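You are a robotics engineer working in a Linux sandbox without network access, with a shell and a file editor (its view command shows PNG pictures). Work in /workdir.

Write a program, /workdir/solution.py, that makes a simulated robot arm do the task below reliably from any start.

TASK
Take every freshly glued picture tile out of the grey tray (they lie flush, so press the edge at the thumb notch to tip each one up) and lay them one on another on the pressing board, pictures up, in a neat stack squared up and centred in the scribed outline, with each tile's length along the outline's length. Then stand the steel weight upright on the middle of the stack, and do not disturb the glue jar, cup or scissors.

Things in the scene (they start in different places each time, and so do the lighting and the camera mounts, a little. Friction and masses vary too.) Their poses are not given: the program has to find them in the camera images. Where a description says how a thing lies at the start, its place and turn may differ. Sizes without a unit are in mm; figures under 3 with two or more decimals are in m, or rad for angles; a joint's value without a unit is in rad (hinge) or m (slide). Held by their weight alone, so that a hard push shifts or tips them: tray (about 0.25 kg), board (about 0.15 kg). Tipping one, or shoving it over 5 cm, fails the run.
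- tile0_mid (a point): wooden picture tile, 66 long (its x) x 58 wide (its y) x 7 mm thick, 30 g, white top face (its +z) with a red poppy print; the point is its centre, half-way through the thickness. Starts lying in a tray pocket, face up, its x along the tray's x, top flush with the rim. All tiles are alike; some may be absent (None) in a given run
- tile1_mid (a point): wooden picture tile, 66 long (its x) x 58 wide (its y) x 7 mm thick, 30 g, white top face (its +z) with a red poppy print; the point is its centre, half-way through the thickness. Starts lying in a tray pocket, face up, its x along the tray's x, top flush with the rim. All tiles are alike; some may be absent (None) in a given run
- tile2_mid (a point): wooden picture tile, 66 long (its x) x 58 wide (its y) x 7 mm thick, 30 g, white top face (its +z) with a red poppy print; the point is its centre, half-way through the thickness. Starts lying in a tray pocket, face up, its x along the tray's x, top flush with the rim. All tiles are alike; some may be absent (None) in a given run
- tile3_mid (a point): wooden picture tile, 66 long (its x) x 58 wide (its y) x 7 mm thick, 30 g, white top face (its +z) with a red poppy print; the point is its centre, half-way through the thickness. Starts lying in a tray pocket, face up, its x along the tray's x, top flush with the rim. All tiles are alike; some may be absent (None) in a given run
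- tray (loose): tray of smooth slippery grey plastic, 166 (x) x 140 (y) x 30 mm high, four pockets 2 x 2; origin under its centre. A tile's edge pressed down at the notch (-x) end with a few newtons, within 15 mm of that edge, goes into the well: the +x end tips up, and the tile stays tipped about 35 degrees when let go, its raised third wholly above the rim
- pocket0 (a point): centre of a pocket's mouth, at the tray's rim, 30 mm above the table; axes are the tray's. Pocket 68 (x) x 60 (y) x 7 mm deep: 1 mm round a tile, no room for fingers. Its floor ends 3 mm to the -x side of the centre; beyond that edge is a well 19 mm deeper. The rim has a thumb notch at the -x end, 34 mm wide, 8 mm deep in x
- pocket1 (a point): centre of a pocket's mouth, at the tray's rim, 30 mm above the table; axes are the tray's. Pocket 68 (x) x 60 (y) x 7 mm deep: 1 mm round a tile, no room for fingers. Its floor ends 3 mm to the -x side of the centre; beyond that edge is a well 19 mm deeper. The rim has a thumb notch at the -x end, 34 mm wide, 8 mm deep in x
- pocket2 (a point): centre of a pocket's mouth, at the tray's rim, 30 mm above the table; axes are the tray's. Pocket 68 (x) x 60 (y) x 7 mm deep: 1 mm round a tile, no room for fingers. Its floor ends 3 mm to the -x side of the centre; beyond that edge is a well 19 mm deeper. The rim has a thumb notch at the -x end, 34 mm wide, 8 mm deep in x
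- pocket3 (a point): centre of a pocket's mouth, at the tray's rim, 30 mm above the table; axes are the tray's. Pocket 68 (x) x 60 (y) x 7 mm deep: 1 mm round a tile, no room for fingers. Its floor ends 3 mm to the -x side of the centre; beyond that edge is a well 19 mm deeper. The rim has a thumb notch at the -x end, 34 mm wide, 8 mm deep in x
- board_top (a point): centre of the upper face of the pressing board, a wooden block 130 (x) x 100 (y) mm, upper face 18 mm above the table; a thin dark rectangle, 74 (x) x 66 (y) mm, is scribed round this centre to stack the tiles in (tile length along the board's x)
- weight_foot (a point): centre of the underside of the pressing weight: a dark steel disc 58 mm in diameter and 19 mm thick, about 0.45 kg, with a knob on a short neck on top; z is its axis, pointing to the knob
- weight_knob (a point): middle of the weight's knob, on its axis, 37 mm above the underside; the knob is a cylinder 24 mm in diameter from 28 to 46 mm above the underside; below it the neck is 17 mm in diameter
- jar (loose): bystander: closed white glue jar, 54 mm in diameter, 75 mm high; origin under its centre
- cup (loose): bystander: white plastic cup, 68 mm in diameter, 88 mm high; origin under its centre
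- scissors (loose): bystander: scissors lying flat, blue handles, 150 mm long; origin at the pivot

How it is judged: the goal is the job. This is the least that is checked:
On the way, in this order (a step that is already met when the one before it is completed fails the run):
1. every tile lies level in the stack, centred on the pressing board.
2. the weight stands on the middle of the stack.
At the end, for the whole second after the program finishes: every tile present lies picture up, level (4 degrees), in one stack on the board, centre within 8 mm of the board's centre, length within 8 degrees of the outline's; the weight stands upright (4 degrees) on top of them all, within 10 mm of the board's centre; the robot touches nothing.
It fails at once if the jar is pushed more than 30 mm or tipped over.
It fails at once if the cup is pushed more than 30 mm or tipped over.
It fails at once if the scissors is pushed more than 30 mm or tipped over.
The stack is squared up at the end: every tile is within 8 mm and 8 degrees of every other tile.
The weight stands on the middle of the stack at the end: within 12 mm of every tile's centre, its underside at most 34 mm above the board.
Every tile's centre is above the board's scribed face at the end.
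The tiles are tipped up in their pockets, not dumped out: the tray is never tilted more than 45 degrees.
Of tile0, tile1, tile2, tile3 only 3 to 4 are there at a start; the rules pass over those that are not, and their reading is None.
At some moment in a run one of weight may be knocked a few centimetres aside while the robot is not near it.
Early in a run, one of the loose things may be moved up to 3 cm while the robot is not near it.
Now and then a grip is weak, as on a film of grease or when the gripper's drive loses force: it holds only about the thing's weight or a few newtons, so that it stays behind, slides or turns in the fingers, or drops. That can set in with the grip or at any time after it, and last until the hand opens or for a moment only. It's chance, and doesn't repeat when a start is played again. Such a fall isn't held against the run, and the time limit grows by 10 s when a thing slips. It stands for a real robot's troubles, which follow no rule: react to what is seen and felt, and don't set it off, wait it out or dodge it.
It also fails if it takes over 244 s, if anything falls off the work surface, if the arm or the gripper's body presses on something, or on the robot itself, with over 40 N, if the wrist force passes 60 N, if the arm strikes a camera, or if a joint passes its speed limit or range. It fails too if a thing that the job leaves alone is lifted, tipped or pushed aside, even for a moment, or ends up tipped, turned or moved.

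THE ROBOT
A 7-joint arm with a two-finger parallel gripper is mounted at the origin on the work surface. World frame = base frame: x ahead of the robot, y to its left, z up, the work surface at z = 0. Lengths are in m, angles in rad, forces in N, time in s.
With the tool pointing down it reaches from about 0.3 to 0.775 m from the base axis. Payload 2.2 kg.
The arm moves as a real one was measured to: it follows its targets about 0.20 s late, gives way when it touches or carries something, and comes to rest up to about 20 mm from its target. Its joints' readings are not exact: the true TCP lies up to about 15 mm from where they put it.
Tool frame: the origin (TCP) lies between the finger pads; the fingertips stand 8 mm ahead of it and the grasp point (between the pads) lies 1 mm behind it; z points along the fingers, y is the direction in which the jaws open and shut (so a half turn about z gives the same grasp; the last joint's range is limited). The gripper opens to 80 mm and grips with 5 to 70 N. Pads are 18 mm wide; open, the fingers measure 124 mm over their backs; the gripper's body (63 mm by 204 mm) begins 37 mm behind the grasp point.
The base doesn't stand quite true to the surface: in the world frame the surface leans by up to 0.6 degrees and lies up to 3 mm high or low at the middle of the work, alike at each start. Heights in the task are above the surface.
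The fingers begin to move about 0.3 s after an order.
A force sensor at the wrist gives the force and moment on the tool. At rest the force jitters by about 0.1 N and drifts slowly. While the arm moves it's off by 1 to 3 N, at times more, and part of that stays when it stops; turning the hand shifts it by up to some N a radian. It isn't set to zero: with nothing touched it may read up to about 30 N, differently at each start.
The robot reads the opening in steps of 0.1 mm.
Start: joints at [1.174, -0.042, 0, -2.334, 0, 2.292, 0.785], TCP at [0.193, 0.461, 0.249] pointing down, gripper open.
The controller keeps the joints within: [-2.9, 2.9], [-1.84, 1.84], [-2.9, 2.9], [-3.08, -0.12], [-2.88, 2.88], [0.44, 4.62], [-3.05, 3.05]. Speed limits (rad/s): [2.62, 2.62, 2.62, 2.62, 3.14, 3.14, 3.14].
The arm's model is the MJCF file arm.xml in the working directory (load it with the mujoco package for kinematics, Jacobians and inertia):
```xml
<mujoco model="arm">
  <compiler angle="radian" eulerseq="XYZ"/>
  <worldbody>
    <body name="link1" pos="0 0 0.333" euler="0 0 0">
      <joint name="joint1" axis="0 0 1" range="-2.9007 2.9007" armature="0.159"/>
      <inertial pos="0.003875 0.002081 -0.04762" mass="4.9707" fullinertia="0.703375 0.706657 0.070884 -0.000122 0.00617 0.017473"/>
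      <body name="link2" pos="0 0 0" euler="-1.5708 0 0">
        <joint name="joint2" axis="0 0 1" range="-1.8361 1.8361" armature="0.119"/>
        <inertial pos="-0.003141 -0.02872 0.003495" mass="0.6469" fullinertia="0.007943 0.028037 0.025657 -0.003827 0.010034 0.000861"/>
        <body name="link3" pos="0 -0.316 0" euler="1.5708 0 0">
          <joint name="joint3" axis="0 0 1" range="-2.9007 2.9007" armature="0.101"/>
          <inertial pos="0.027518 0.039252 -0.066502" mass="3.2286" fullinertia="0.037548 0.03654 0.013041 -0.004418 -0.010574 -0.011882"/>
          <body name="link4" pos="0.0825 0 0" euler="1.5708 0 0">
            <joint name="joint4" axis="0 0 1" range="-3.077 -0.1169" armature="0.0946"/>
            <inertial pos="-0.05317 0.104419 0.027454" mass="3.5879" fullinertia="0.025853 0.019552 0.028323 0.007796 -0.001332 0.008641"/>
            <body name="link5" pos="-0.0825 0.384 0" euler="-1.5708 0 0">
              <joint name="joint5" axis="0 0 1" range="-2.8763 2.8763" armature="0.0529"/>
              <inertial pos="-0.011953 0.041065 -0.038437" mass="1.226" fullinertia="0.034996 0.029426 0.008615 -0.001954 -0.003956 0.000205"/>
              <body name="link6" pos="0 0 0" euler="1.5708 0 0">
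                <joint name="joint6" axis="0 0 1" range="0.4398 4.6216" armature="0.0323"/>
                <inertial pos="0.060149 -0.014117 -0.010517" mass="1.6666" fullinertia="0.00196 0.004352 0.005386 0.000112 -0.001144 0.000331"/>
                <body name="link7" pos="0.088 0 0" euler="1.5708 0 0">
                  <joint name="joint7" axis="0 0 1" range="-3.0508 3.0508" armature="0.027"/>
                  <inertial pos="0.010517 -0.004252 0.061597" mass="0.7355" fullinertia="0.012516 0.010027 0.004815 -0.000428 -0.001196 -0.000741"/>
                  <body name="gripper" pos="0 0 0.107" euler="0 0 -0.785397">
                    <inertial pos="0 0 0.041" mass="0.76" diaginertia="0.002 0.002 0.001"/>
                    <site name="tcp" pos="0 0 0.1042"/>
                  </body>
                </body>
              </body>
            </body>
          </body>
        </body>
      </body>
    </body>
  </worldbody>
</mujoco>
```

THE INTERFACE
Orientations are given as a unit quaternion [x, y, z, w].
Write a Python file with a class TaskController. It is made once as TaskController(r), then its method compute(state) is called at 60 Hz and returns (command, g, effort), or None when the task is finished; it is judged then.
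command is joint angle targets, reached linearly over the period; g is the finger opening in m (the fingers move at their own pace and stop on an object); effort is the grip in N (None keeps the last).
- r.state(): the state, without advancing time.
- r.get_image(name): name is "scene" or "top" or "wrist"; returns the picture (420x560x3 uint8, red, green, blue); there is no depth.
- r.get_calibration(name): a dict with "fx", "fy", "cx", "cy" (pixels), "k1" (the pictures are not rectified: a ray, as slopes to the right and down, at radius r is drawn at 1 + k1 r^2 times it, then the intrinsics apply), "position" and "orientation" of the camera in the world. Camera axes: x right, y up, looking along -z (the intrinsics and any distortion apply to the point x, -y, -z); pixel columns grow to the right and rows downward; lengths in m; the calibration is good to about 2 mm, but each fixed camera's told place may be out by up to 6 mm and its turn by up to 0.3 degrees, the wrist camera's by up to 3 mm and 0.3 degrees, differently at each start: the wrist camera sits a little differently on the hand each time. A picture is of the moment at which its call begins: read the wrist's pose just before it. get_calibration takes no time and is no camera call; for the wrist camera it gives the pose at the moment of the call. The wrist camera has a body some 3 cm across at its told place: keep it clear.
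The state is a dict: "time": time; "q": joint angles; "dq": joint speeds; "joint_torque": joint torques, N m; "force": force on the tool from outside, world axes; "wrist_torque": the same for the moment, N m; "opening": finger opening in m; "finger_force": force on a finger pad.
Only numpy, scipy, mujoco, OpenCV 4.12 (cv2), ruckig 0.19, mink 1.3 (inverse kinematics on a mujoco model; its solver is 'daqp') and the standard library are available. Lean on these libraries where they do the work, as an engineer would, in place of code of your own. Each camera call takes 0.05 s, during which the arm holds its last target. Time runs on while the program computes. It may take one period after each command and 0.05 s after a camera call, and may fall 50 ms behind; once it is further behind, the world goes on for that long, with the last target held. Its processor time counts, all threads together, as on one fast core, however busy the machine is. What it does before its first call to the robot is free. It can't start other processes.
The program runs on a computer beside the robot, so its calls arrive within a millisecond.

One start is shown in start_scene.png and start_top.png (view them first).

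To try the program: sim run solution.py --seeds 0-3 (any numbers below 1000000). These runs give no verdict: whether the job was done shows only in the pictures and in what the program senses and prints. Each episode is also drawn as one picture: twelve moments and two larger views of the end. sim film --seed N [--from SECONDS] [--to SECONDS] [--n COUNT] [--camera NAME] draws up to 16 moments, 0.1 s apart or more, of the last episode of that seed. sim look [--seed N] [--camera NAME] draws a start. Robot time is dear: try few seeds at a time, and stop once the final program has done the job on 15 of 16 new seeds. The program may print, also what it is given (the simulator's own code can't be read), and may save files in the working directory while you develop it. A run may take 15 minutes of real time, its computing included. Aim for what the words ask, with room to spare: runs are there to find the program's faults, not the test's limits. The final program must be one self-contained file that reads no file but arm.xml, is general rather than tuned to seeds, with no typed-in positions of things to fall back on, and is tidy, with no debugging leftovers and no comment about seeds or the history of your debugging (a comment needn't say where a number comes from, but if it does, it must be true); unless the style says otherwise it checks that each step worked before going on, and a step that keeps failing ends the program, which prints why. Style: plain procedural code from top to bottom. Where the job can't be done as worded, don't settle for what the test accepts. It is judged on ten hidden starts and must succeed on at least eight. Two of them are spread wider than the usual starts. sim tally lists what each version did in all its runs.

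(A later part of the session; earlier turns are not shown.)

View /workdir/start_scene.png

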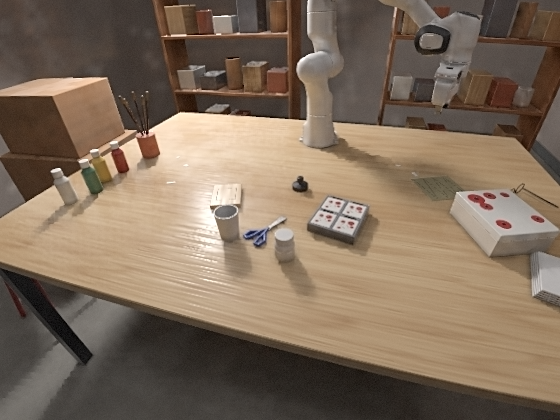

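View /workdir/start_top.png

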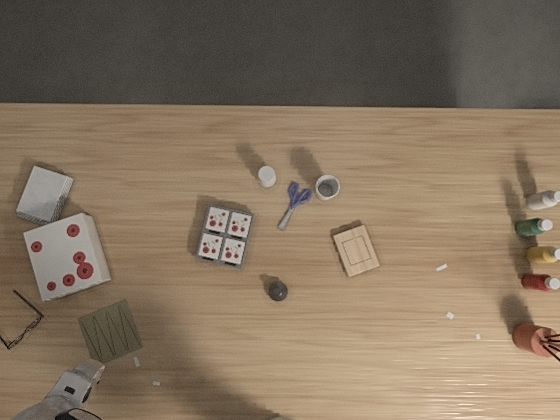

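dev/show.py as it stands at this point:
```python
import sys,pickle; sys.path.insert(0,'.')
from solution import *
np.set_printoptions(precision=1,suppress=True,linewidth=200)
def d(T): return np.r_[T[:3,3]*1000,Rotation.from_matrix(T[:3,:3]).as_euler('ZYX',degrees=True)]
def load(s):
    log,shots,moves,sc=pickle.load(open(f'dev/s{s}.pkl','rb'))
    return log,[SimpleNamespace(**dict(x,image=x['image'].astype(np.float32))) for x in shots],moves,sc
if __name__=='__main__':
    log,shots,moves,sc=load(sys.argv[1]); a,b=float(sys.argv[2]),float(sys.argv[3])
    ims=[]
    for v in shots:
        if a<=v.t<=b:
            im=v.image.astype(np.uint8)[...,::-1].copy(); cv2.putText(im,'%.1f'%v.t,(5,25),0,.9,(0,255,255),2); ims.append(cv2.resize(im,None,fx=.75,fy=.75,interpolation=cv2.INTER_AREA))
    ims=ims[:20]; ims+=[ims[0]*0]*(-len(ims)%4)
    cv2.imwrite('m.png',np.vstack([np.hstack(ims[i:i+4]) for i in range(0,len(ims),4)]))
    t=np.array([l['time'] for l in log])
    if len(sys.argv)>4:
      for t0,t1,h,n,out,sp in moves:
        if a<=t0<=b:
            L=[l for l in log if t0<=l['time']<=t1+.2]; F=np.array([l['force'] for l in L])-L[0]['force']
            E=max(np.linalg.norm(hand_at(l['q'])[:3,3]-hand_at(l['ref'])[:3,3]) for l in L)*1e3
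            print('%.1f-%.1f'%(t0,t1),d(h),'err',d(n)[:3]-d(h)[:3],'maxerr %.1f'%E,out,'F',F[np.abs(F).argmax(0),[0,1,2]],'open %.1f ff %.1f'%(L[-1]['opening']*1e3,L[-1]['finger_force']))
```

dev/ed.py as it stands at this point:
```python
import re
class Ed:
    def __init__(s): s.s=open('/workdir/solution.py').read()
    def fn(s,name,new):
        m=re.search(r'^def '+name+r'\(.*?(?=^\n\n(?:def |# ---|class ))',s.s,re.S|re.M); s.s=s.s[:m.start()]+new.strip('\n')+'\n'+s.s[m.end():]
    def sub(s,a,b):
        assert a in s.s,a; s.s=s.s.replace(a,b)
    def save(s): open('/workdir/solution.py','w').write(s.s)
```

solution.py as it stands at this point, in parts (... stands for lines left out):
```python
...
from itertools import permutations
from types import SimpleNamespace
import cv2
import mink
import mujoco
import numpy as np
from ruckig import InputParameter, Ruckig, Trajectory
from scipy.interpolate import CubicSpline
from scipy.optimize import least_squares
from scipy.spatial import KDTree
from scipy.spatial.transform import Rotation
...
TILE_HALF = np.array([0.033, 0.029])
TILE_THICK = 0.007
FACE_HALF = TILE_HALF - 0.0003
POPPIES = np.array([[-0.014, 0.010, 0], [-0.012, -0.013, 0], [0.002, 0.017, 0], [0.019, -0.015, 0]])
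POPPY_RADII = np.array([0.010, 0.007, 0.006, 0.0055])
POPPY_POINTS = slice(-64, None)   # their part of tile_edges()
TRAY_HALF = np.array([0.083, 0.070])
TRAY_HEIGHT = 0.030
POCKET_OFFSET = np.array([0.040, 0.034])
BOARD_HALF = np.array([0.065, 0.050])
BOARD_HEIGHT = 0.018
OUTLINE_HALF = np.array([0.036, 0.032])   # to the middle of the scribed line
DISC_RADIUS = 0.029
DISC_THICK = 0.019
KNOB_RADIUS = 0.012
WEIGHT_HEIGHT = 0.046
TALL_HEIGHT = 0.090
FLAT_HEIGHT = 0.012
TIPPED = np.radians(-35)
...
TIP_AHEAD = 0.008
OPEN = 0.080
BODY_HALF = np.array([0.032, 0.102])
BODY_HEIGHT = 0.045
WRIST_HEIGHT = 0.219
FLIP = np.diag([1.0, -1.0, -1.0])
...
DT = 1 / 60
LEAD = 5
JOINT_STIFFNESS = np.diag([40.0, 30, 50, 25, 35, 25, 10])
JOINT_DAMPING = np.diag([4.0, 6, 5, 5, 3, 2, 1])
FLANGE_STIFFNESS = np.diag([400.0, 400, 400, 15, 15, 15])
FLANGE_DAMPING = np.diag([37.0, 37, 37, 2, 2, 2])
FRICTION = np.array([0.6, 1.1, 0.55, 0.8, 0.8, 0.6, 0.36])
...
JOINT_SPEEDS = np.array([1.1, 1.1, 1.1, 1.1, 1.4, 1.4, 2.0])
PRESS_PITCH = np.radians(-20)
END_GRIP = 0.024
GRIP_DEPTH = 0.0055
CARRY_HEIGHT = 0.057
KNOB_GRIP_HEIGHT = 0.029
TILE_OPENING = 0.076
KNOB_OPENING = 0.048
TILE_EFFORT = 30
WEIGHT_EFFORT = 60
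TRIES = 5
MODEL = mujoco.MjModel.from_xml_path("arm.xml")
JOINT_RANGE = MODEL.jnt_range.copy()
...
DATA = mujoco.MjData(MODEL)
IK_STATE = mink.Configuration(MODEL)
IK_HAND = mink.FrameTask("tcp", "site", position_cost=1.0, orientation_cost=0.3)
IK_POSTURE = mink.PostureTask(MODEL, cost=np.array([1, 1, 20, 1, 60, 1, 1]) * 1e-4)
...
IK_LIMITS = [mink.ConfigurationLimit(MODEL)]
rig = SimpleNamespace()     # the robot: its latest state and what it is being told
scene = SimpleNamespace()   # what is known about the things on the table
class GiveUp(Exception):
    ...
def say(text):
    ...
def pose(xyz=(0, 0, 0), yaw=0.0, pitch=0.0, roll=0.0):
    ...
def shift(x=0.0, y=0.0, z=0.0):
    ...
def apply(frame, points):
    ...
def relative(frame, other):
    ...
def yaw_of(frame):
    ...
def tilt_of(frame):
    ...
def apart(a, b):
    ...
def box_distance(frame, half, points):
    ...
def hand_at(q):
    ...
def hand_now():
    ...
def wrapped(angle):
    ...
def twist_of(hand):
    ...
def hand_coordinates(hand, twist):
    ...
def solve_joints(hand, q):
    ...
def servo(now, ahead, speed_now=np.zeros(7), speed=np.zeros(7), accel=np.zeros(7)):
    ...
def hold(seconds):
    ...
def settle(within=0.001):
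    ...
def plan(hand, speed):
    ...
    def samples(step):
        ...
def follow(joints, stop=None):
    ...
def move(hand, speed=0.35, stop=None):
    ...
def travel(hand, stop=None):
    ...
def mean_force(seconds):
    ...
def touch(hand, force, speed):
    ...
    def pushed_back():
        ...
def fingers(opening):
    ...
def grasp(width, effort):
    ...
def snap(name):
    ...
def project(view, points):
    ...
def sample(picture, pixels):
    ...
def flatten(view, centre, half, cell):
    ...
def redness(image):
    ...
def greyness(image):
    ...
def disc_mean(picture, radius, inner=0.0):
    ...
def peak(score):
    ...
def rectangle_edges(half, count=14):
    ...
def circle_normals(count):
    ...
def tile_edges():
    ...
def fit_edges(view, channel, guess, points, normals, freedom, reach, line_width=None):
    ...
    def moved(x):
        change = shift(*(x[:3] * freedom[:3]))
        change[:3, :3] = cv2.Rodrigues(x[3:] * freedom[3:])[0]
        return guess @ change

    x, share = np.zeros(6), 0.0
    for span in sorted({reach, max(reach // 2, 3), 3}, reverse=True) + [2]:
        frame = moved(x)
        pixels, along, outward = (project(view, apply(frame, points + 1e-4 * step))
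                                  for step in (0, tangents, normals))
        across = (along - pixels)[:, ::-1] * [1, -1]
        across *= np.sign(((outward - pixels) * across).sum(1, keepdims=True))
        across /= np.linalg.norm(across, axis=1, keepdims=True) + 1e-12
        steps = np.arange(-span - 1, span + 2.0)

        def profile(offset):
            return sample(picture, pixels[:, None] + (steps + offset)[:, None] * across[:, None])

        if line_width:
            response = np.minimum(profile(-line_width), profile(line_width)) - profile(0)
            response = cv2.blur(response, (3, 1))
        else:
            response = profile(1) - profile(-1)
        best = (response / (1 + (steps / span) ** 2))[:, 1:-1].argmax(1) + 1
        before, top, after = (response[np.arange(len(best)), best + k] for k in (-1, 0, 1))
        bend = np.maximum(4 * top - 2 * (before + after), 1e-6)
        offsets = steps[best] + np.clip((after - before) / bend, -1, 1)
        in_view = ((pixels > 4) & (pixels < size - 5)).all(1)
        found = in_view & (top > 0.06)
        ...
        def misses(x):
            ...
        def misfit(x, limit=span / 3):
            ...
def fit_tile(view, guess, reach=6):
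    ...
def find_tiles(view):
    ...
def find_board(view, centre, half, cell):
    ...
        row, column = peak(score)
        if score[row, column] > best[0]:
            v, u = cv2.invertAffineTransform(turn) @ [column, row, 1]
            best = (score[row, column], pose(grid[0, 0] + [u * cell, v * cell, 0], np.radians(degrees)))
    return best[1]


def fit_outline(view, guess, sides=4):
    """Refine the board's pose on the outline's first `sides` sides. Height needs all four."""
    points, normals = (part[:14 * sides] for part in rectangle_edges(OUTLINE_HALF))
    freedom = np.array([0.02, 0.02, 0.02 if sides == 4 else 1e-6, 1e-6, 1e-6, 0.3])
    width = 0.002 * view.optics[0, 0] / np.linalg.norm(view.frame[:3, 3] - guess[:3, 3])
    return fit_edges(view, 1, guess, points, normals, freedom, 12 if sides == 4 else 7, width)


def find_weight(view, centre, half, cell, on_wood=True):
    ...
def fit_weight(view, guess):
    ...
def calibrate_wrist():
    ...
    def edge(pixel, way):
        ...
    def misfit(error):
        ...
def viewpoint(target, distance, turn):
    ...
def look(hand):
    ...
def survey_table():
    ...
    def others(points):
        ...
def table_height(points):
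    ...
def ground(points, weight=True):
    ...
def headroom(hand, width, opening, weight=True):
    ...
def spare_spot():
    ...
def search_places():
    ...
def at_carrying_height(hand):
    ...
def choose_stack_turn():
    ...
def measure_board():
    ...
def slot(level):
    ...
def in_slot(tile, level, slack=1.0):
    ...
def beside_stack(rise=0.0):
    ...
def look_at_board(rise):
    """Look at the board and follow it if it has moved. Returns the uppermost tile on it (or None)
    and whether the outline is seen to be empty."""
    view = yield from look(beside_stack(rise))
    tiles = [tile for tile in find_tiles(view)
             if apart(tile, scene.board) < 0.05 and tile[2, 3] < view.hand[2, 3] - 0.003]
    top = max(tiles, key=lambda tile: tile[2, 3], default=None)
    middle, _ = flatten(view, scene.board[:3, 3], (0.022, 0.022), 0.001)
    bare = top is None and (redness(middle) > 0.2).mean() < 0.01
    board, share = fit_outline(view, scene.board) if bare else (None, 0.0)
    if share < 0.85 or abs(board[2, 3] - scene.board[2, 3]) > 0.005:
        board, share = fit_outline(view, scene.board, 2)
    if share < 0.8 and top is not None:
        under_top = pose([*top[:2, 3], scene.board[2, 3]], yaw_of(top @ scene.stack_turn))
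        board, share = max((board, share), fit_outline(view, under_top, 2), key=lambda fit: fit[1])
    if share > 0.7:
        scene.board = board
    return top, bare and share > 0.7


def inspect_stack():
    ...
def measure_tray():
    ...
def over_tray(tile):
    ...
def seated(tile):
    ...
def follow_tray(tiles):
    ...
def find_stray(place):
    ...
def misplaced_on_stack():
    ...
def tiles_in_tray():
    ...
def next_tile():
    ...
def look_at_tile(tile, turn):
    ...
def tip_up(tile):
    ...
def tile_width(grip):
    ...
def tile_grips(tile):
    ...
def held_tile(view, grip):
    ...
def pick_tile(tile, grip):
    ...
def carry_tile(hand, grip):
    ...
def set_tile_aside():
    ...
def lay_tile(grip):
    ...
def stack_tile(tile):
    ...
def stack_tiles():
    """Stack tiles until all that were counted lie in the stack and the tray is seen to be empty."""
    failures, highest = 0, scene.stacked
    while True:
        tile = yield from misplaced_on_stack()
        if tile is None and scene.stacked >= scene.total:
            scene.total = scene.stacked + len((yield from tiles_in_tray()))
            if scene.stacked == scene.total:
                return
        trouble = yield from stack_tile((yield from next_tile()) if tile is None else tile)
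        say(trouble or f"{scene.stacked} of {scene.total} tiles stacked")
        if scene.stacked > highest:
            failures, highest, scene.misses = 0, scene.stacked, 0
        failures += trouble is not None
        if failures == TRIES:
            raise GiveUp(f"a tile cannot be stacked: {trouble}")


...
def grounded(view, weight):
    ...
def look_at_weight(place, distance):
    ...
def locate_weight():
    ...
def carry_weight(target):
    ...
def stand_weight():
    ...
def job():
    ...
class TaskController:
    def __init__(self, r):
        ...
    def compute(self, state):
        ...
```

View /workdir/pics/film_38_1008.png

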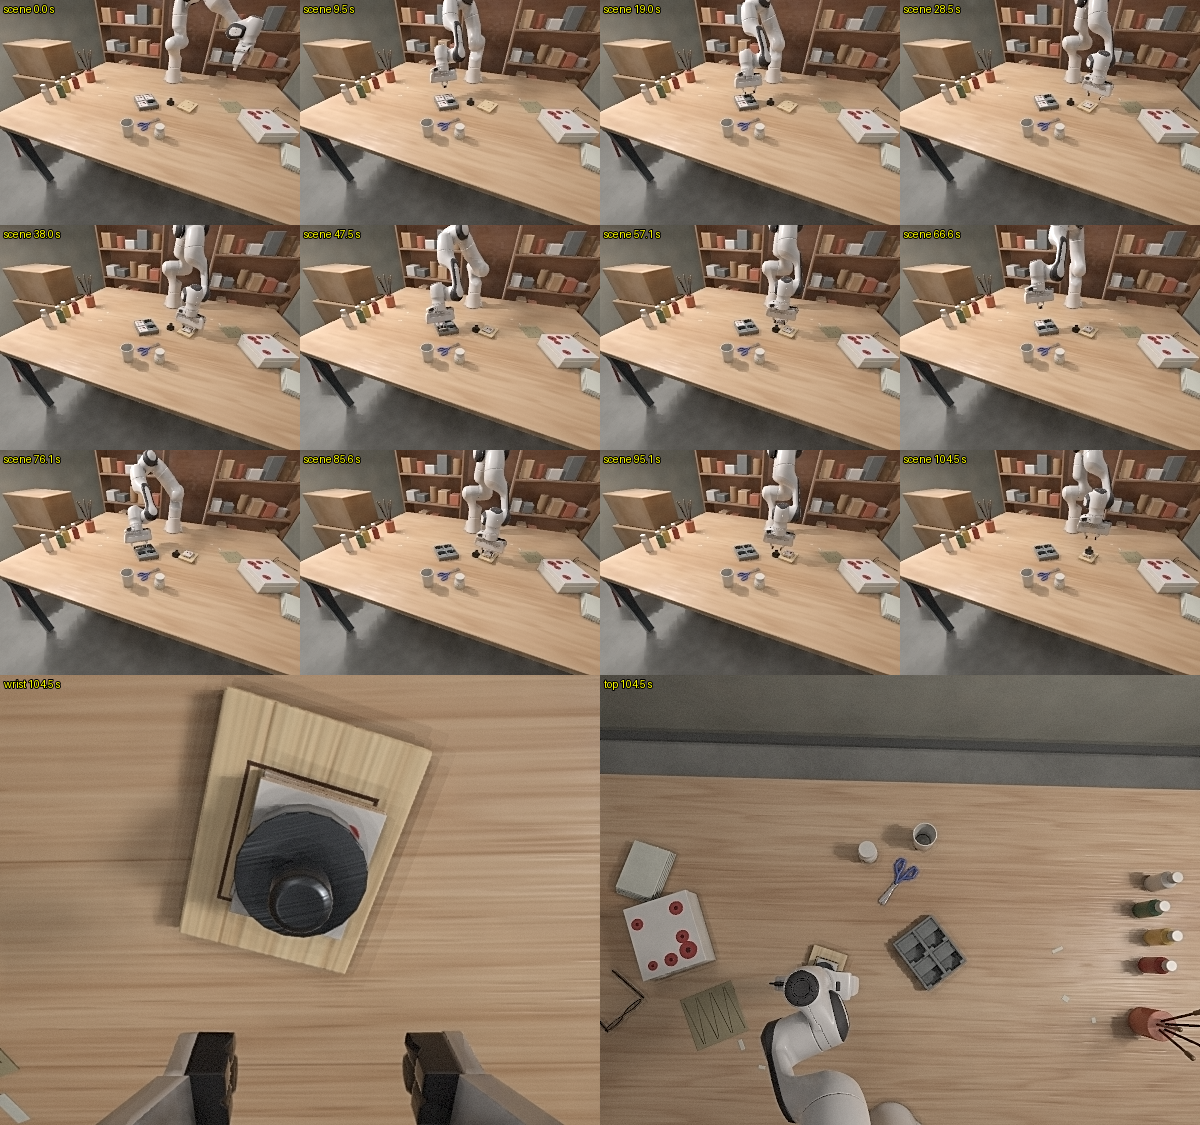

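```bash
cd /workdir && cat > dev/ol.py <<'E'
import sys,glob,time; sys.path.insert(0,'dev')
from show import *
import solution as S
def cases():
    out=[]
    for f in sorted(glob.glob('dev/s[0-9]*.pkl')):
        s=f[5:-4]; log,shots,moves,sc=load(s)
        notes={}
        for n in sc.get('notes',[]):
            if n[1]=='outline': notes[n[0]]=n
        seen=set()
        for v in shots:
            n=notes.get(v.t)
            if v.name=='wrist' and n and v.t not in seen and v.hand[2,3]<0.13 and v.t>10:
                seen.add(v.t); p=n[2]
                out.append((s,v,pose(np.array(p[:3])/1e3,np.radians(p[3])),float(n[4])))
    return out
if __name__=='__main__':
    C=cases(); print(len(C), 'low share', [(s,round(v.t),sh) for s,v,b,sh in C if sh<.9])
    rng=np.random.default_rng(0); res=[]; t0=time.time()
    for s,v,b,sh in C:
        if sh<.9: continue
        for k in range(4):
            g=b@pose([*rng.uniform(-.012,.012,2),0],rng.uniform(-.1,.1)) if k else b
            f,share=S.fit_outline(v,g,2)
            res.append((k>0,apart(f,b)*1e3,share))
            if share>.7 and apart(f,b)>.002: print('wrong',s,round(v.t),k,d(relative(b,f))[[0,1,3]],round(share,2))
            if k==0 and share<.85: print('weak',s,round(v.t),round(share,2))
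    r=np.array(res); m=r[:,0]>0
    print('moved: right',((r[m,1]<2)&(r[m,2]>.7)).mean(),'wrong',((r[m,1]>2)&(r[m,2]>.7)).mean(),'ms',(time.time()-t0)/len(r)*1e3)
E
python dev/ol.py | tail -25
```

```text
188 low share [('115', 35, 0.7), ('2', 139, 0.89), ('21', 22, 0.86), ('22', 23, 0.64), ('22', 24, 0.64), ('22', 26, 0.86), ('22', 37, 0.82), ('22', 47, 0.8), ('22', 56, 0.75), ('26', 20, 0.82), ('26', 23, 0.82), ('26', 30, 0.73), ('27', 21, 0.23), ('27', 22, 0.25), ('27', 24, 0.84), ('30', 22, 0.86), ('30', 81, 0.46), ('4', 40, 0.25), ('4', 70, 0.68), ('4', 71, 0.71), ('4', 97, 0.39), ('4', 138, 0.5), ('6', 72, 0.0), ('61', 87, 0.86), ('61', 94, 0.86), ('61', 126, 0.82), ('61', 133, 0.89), ('8', 21, 0.89), ('8', 27, 0.82), ('8', 42, 0.82), ('8', 48, 0.86), ('8', 75, 0.82), ('8', 79, 0.86)]
wrong 1004 21 1 [ 0.  -7.8  0. ] 0.96
wrong 1008 35 3 [ 0.  -5.8 -0. ] 0.89
wrong 1008 41 2 [-3.5  0.   0.2] 0.93
wrong 17 24 1 [-0.1  6.1 -0. ] 0.71
wrong 2 189 2 [-6.1  0.  -0. ] 0.93
wrong 26 35 2 [0. 9. 0.] 0.71
wrong 30 186 3 [ 0.1 -3.6  0.1] 0.93
wrong 4 42 1 [-0.  -9.6 -0.1] 0.75
wrong 4 100 2 [-0.  -9.6  0. ] 0.75
wrong 5 145 2 [ -0.1 -10.9  -0.8] 0.93
wrong 5 154 1 [ -0.  -12.3  -0.5] 0.86
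wrong 61 45 3 [ 0.   5.9 -0.2] 1.0
wrong 7 11 3 [  0.4 -10.4   0.4] 0.79
wrong 74 43 1 [-0.1  7.4 -0.1] 0.89
wrong 74 43 3 [-0.1  7.4 -0.1] 0.89
moved: right 0.1053763440860215 wrong 0.03225806451612903 ms 6.931497973780478
```

```bash
cd /workdir && python - <<'E'
import sys; sys.path.insert(0,'dev')
from ed import Ed
e=Ed()
e.sub('''def fit_outline(view, guess, sides=4):
    """Refine the board's pose on the outline's first `sides` sides. Height needs all four."""
''','''def slide_outline(view, guess):
    """Move a guess of the board's pose by up to 3 cm, to where the outline's +x and +y sides lie
    on the darkest lines. The wood's grain and the stack's shadow are fainter."""
    cell = 0.001
    steps = np.arange(-70, 71) * cell
    grid = np.stack(np.meshgrid(steps, steps, [0.0], indexing="ij"), -1)[:, :, 0]
    a, b = np.round(OUTLINE_HALF / cell).astype(int)
    picture = np.log(cv2.GaussianBlur(view.image[..., 1], (0, 0), 0.7) + 20)
    best = (-1.0, guess)
    for yaw in np.arange(-0.24, 0.25, 0.02):
        turned = guess @ pose(yaw=yaw)
        shade = sample(picture, project(view, apply(turned, grid)))
        score = 0
        for axis, reach, window in ((0, a, (2 * b + 1, 1)), (1, b, (1, 2 * a + 1))):
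            dark = np.minimum(np.roll(shade, 2, axis), np.roll(shade, -2, axis)) - shade
            score = score + np.roll(cv2.blur(np.clip(dark, 0, 0.6), window), -reach, axis)
        score = score[40:-40, 40:-40]
        if score.max() > best[0]:
            best = (score.max(), turned @ shift(*grid[40:-40, 40:-40][peak(score)]))
    return best[1]


def fit_outline(view, guess, sides=4):
    """Refine the board's pose on the outline's first `sides` sides. Height needs all four."""
''')
e.save()
s=open('dev/ol.py').read()
s=s.replace("f,share=S.fit_outline(v,g,2)","f,share=S.fit_outline(v,S.slide_outline(v,g),2)").replace("if sh<.9: continue","if sh<.6: continue").replace(".012,.012",".02,.02")
open('dev/ol.py','w').write(s)
E
python dev/ol.py | tail -70
```

```text
188 low share [('115', 35, 0.7), ('2', 139, 0.89), ('21', 22, 0.86), ('22', 23, 0.64), ('22', 24, 0.64), ('22', 26, 0.86), ('22', 37, 0.82), ('22', 47, 0.8), ('22', 56, 0.75), ('26', 20, 0.82), ('26', 23, 0.82), ('26', 30, 0.73), ('27', 21, 0.23), ('27', 22, 0.25), ('27', 24, 0.84), ('30', 22, 0.86), ('30', 81, 0.46), ('4', 40, 0.25), ('4', 70, 0.68), ('4', 71, 0.71), ('4', 97, 0.39), ('4', 138, 0.5), ('6', 72, 0.0), ('61', 87, 0.86), ('61', 94, 0.86), ('61', 126, 0.82), ('61', 133, 0.89), ('8', 21, 0.89), ('8', 27, 0.82), ('8', 42, 0.82), ('8', 48, 0.86), ('8', 75, 0.82), ('8', 79, 0.86)]
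wrong 22 23 0 [-0.  14.8  0.3] 1.0
wrong 22 23 1 [-0.  14.8  0.3] 1.0
wrong 22 23 2 [-0.  14.8  0.3] 1.0
wrong 22 23 3 [-0.  14.8  0.3] 1.0
wrong 22 24 0 [-0.1 14.6  0.3] 1.0
wrong 22 24 1 [-0.1 14.6  0.3] 1.0
wrong 22 24 2 [-0.1 14.6  0.3] 1.0
wrong 22 24 3 [-0.1 14.6  0.3] 1.0
weak 26 23 0.82
wrong 4 70 0 [0.  9.7 0.2] 0.93
wrong 4 70 1 [0.  9.7 0.2] 0.93
wrong 4 70 2 [0.  9.7 0.2] 0.93
wrong 4 70 3 [0.  9.7 0.2] 0.93
wrong 4 71 0 [-0.   9.6  0.3] 1.0
wrong 4 71 1 [-0.   9.6  0.3] 1.0
wrong 4 71 2 [-0.   9.6  0.3] 1.0
wrong 4 71 3 [-0.   9.6  0.3] 1.0
wrong 61 38 0 [ 0.   5.9 -0.2] 1.0
wrong 61 38 1 [ 0.   5.9 -0.2] 1.0
wrong 61 38 2 [ 0.   5.9 -0.2] 1.0
wrong 61 38 3 [ 0.   5.9 -0.2] 1.0
wrong 61 45 0 [ 0.   5.9 -0.2] 1.0
wrong 61 45 1 [ 0.   5.9 -0.2] 1.0
wrong 61 45 2 [ 0.   5.9 -0.2] 1.0
wrong 61 45 3 [ 0.   5.9 -0.2] 1.0
wrong 61 87 0 [ 0.   5.7 -0.2] 0.96
wrong 61 87 1 [ 0.   5.7 -0.2] 0.96
wrong 61 87 2 [ 0.   5.7 -0.2] 0.96
wrong 61 87 3 [ 0.   5.7 -0.2] 0.96
wrong 61 94 0 [-0.   5.8 -0.3] 0.89
wrong 61 94 1 [-0.   5.8 -0.3] 0.93
wrong 61 94 2 [-0.   5.8 -0.3] 0.89
wrong 61 94 3 [-0.   5.8 -0.3] 0.93
wrong 61 126 0 [-0.1  5.8 -0.4] 0.93
wrong 61 126 1 [-0.   5.8 -0.3] 0.93
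wrong 61 126 2 [-0.1  5.8 -0.4] 0.93
wrong 61 126 3 [-0.1  5.8 -0.4] 0.93
wrong 61 133 0 [-0.   5.9 -0.3] 1.0
wrong 61 133 1 [-0.   5.9 -0.3] 1.0
wrong 61 133 2 [-0.   5.9 -0.3] 1.0
wrong 61 133 3 [-0.   5.9 -0.3] 1.0
weak 8 42 0.82
moved: right 0.9447513812154696 wrong 0.055248618784530384 ms 46.14230743429279
```

```bash
cd /workdir && python - <<'E'
import sys; sys.path.insert(0,'dev')
from ol import *
ims=[]
for s,v,b,sh in cases():
    if (s,round(v.t)) in [('61',38),('61',45),('61',133),('22',23),('4',70),('26',23),('30',81),('6',72),('4',138)]:
        f,share=S.fit_outline(v,S.slide_outline(v,b),2)
        im=v.image.astype(np.uint8)[...,::-1].copy(); cv2.putText(im,'%s %.0f %.2f'%(s,v.t,share),(5,25),0,.9,(0,255,255),2)
        for T,c in ((b,(0,0,255)),(f,(0,255,0))):
          for p in project(v,apply(T,rectangle_edges(OUTLINE_HALF)[0])): cv2.circle(im,tuple(np.round(p).astype(int)),2,c,-1)
        ims.append(im)
ims+=[ims[0]*0]*(-len(ims)%3)
cv2.imwrite('m.png',np.vstack([np.hstack(ims[i:i+3]) for i in range(0,len(ims),3)]))
E
```

View /workdir/m.png

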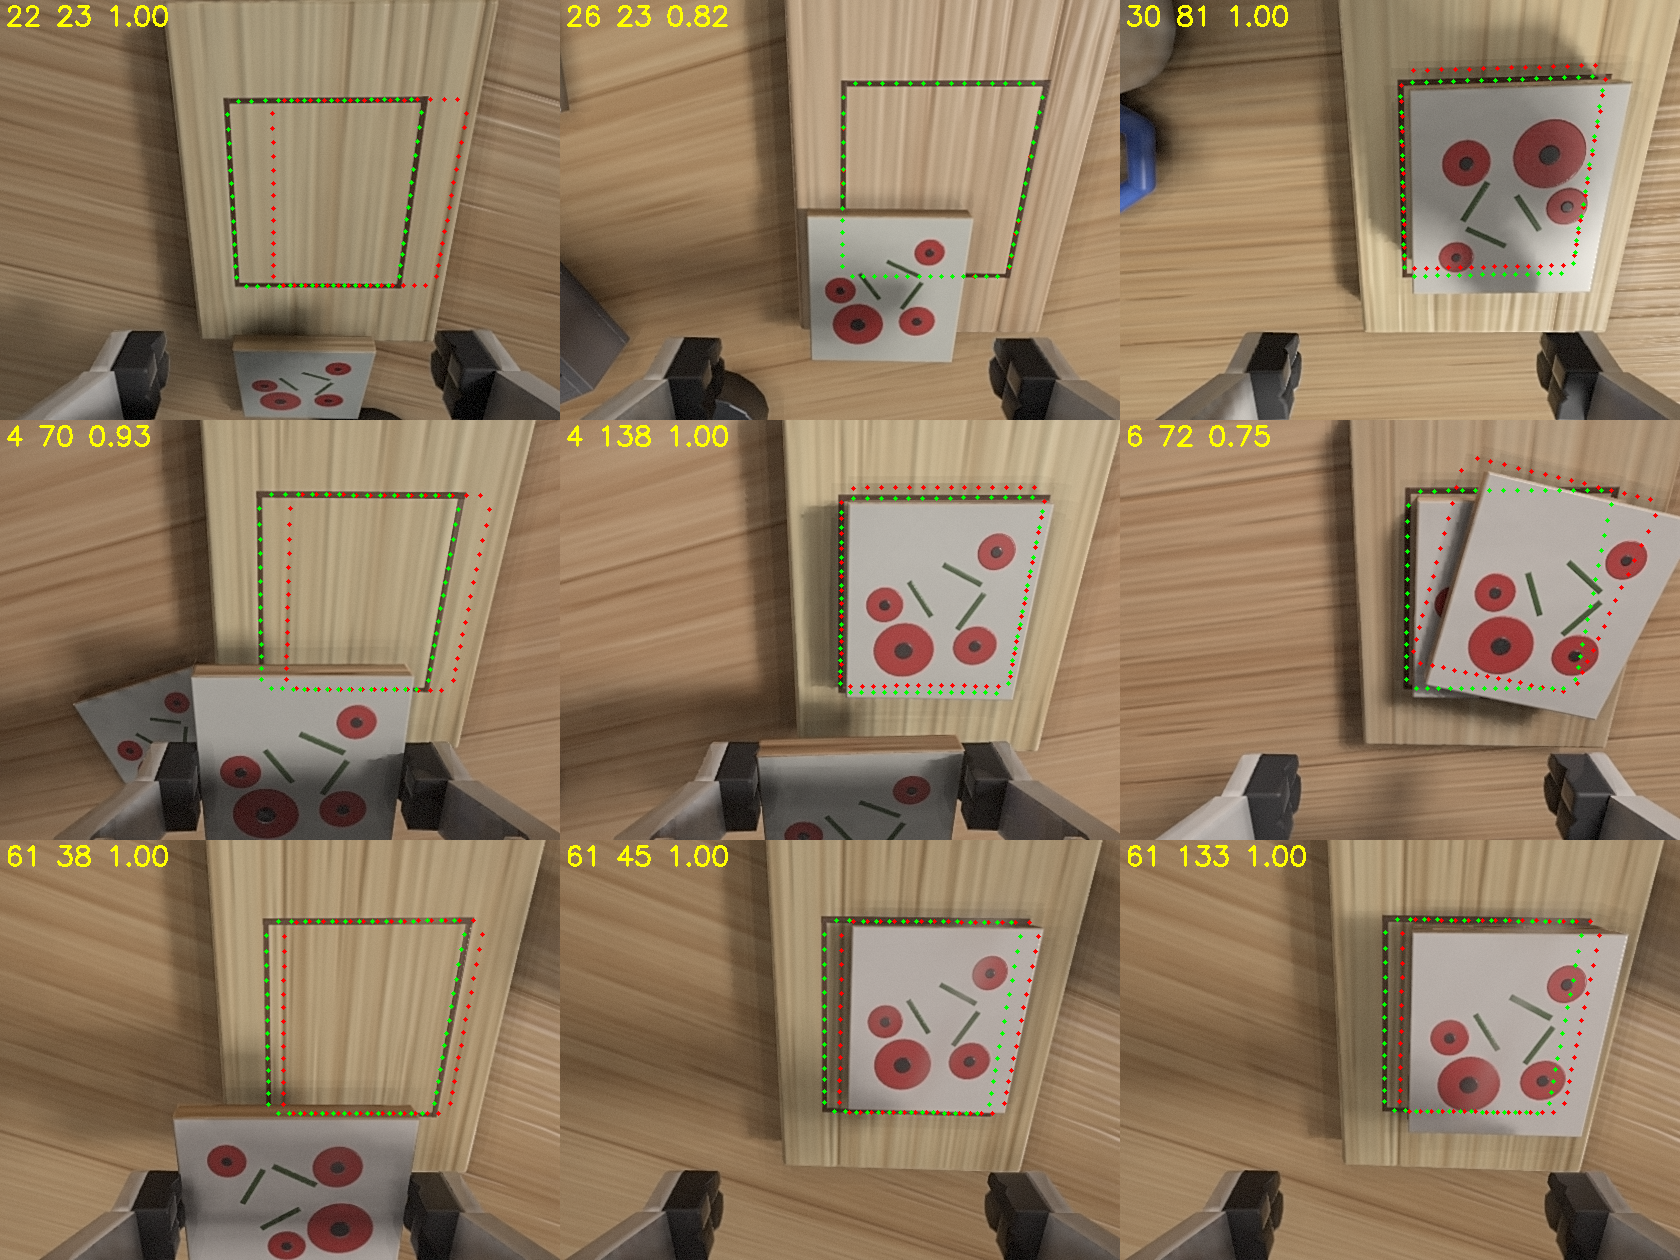

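```bash
cd /workdir && python - <<'E'
import sys; sys.path.insert(0,'dev')
from ol import *
T=[];Fa=[]
for s,v,b,sh in cases():
    f,share=S.fit_outline(v,S.slide_outline(v,b),2)
    if share<.8: print('low',s,round(v.t),share); continue
    pic=np.log(cv2.GaussianBlur(v.image[...,1],(0,0),.7)+20)
    P,N=(x[:28] for x in rectangle_edges(OUTLINE_HALF))
    offs=np.arange(-30,31)*.001
    def g(o): return sample(pic,project(v,apply(f,P[:,None]+N[:,None]*(offs+o)[None,:,None])))
    dark=np.minimum(g(.002),g(-.002))-g(0)
    for side in (dark[:14],dark[14:]):
        m=np.median(side,0)
        T.append((m[29:32].max(),s,round(v.t))); k=np.abs(offs)>.0025; Fa.append((m[k].max(),s,round(v.t),round(offs[k][m[k].argmax()]*1e3)))
print('true',np.percentile([t[0] for t in T],[0,2,10,50,100])*100, [(round(float(t[0]),2),)+t[1:] for t in sorted(T)[:14]])
print('false',np.percentile([t[0] for t in Fa],[50,90,98,100])*100,[(round(float(t[0]),2),)+t[1:] for t in sorted(Fa)[-14:]])
E
```

```text
low 6 72 0.75
true [ 22.5  33.7  51.8  76.5 137.5] [(0.23, '91', 50), (0.23, '61', 126), (0.23, '91', 67), (0.28, '61', 133), (0.28, '91', 73), (0.3, '61', 94), (0.32, '30', 178), (0.34, '30', 153), (0.34, '30', 186), (0.34, '2', 79), (0.35, '2', 52), (0.39, '91', 27), (0.4, '91', 44), (0.4, '91', 50)]
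false [ 2.1  8.7 18.  33.4] [(0.16, '27', 24, -11), (0.16, '2', 28, 30), (0.17, '2', 184, 30), (0.17, '27', 22, -11), (0.17, '2', 124, 30), (0.18, '61', 38, -6), (0.18, '27', 21, -11), (0.19, '4', 142, -4), (0.22, '30', 186, -4), (0.25, '1004', 34, -8), (0.26, '1004', 21, -8), (0.27, '2', 189, -6), (0.31, '5', 175, 30), (0.33, '5', 145, 30)]
```

```bash
cd /workdir && python - <<'E'
import sys; sys.path.insert(0,'dev')
from ed import Ed
e=Ed()
e.sub("found = in_view & (top > 0.06)","found = in_view & (top > (0.14 if line_width else 0.06))")
e.sub('''    board, share = fit_outline(view, scene.board) if bare else (None, 0.0)
    if share < 0.85 or abs(board[2, 3] - scene.board[2, 3]) > 0.005:
        board, share = fit_outline(view, scene.board, 2)
    if share < 0.8 and top is not None:
        under_top = pose([*top[:2, 3], scene.board[2, 3]], yaw_of(top @ scene.stack_turn))
        board, share = max((board, share), fit_outline(view, under_top, 2), key=lambda fit: fit[1])
''','''    guess = slide_outline(view, scene.board)
    board, share = fit_outline(view, guess) if bare else (None, 0.0)
    if share < 0.85 or abs(board[2, 3] - scene.board[2, 3]) > 0.005:
        board, share = fit_outline(view, guess, 2)
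''')
e.sub("12 if sides == 4 else 7, width","12 if sides == 4 else 4, width")
e.sub('''            if scene.stacked == scene.total:
                return
''','''            # The board may have been knocked while the hand was away.
            scene.stack_in_doubt = True
            tile = yield from misplaced_on_stack()
            if tile is None and scene.stacked >= scene.total:
                return
''')
e.save()
E
python dev/ol.py | grep -v "^wrong \(61\|22\|4\) " | tail -20 | cut -c1-200; python - <<'E'
import sys,glob; sys.path.insert(0,'dev')
from show import *
out=[]
for f in sorted(glob.glob('dev/s[0-9]*.pkl')):
    log,shots,moves,sc=load(f[5:-4])
    n=[n for n in sc.get('notes',[]) if n[1]=='outline']
    if not n: continue
    v=[v for v in shots if v.t==n[0][0]][0]; p=n[0][2]; b=pose(np.array(p[:3])/1e3,np.radians(p[3]))
    out.append(round(float(fit_outline(v,find_board(v,b[:3,3],(.11,.11),.001))[1]),2))
print('far views',out)
E
```

```text
188 low share [('115', 35, 0.7), ('2', 139, 0.89), ('21', 22, 0.86), ('22', 23, 0.64), ('22', 24, 0.64), ('22', 26, 0.86), ('22', 37, 0.82), ('22', 47, 0.8), ('22', 56, 0.75), ('26', 20, 0.82), ('26',
weak 26 23 0.82
weak 61 126 0.82
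weak 8 42 0.82
moved: right 0.9447513812154696 wrong 0.055248618784530384 ms 44.621939817186224
far views [1.0, 1.0, 1.0, 1.0, 1.0, 1.0, 1.0, 1.0, 1.0, 1.0, 1.0, 1.0, 1.0, 1.0, 1.0, 1.0, 1.0, 1.0, 1.0, 1.0]
```

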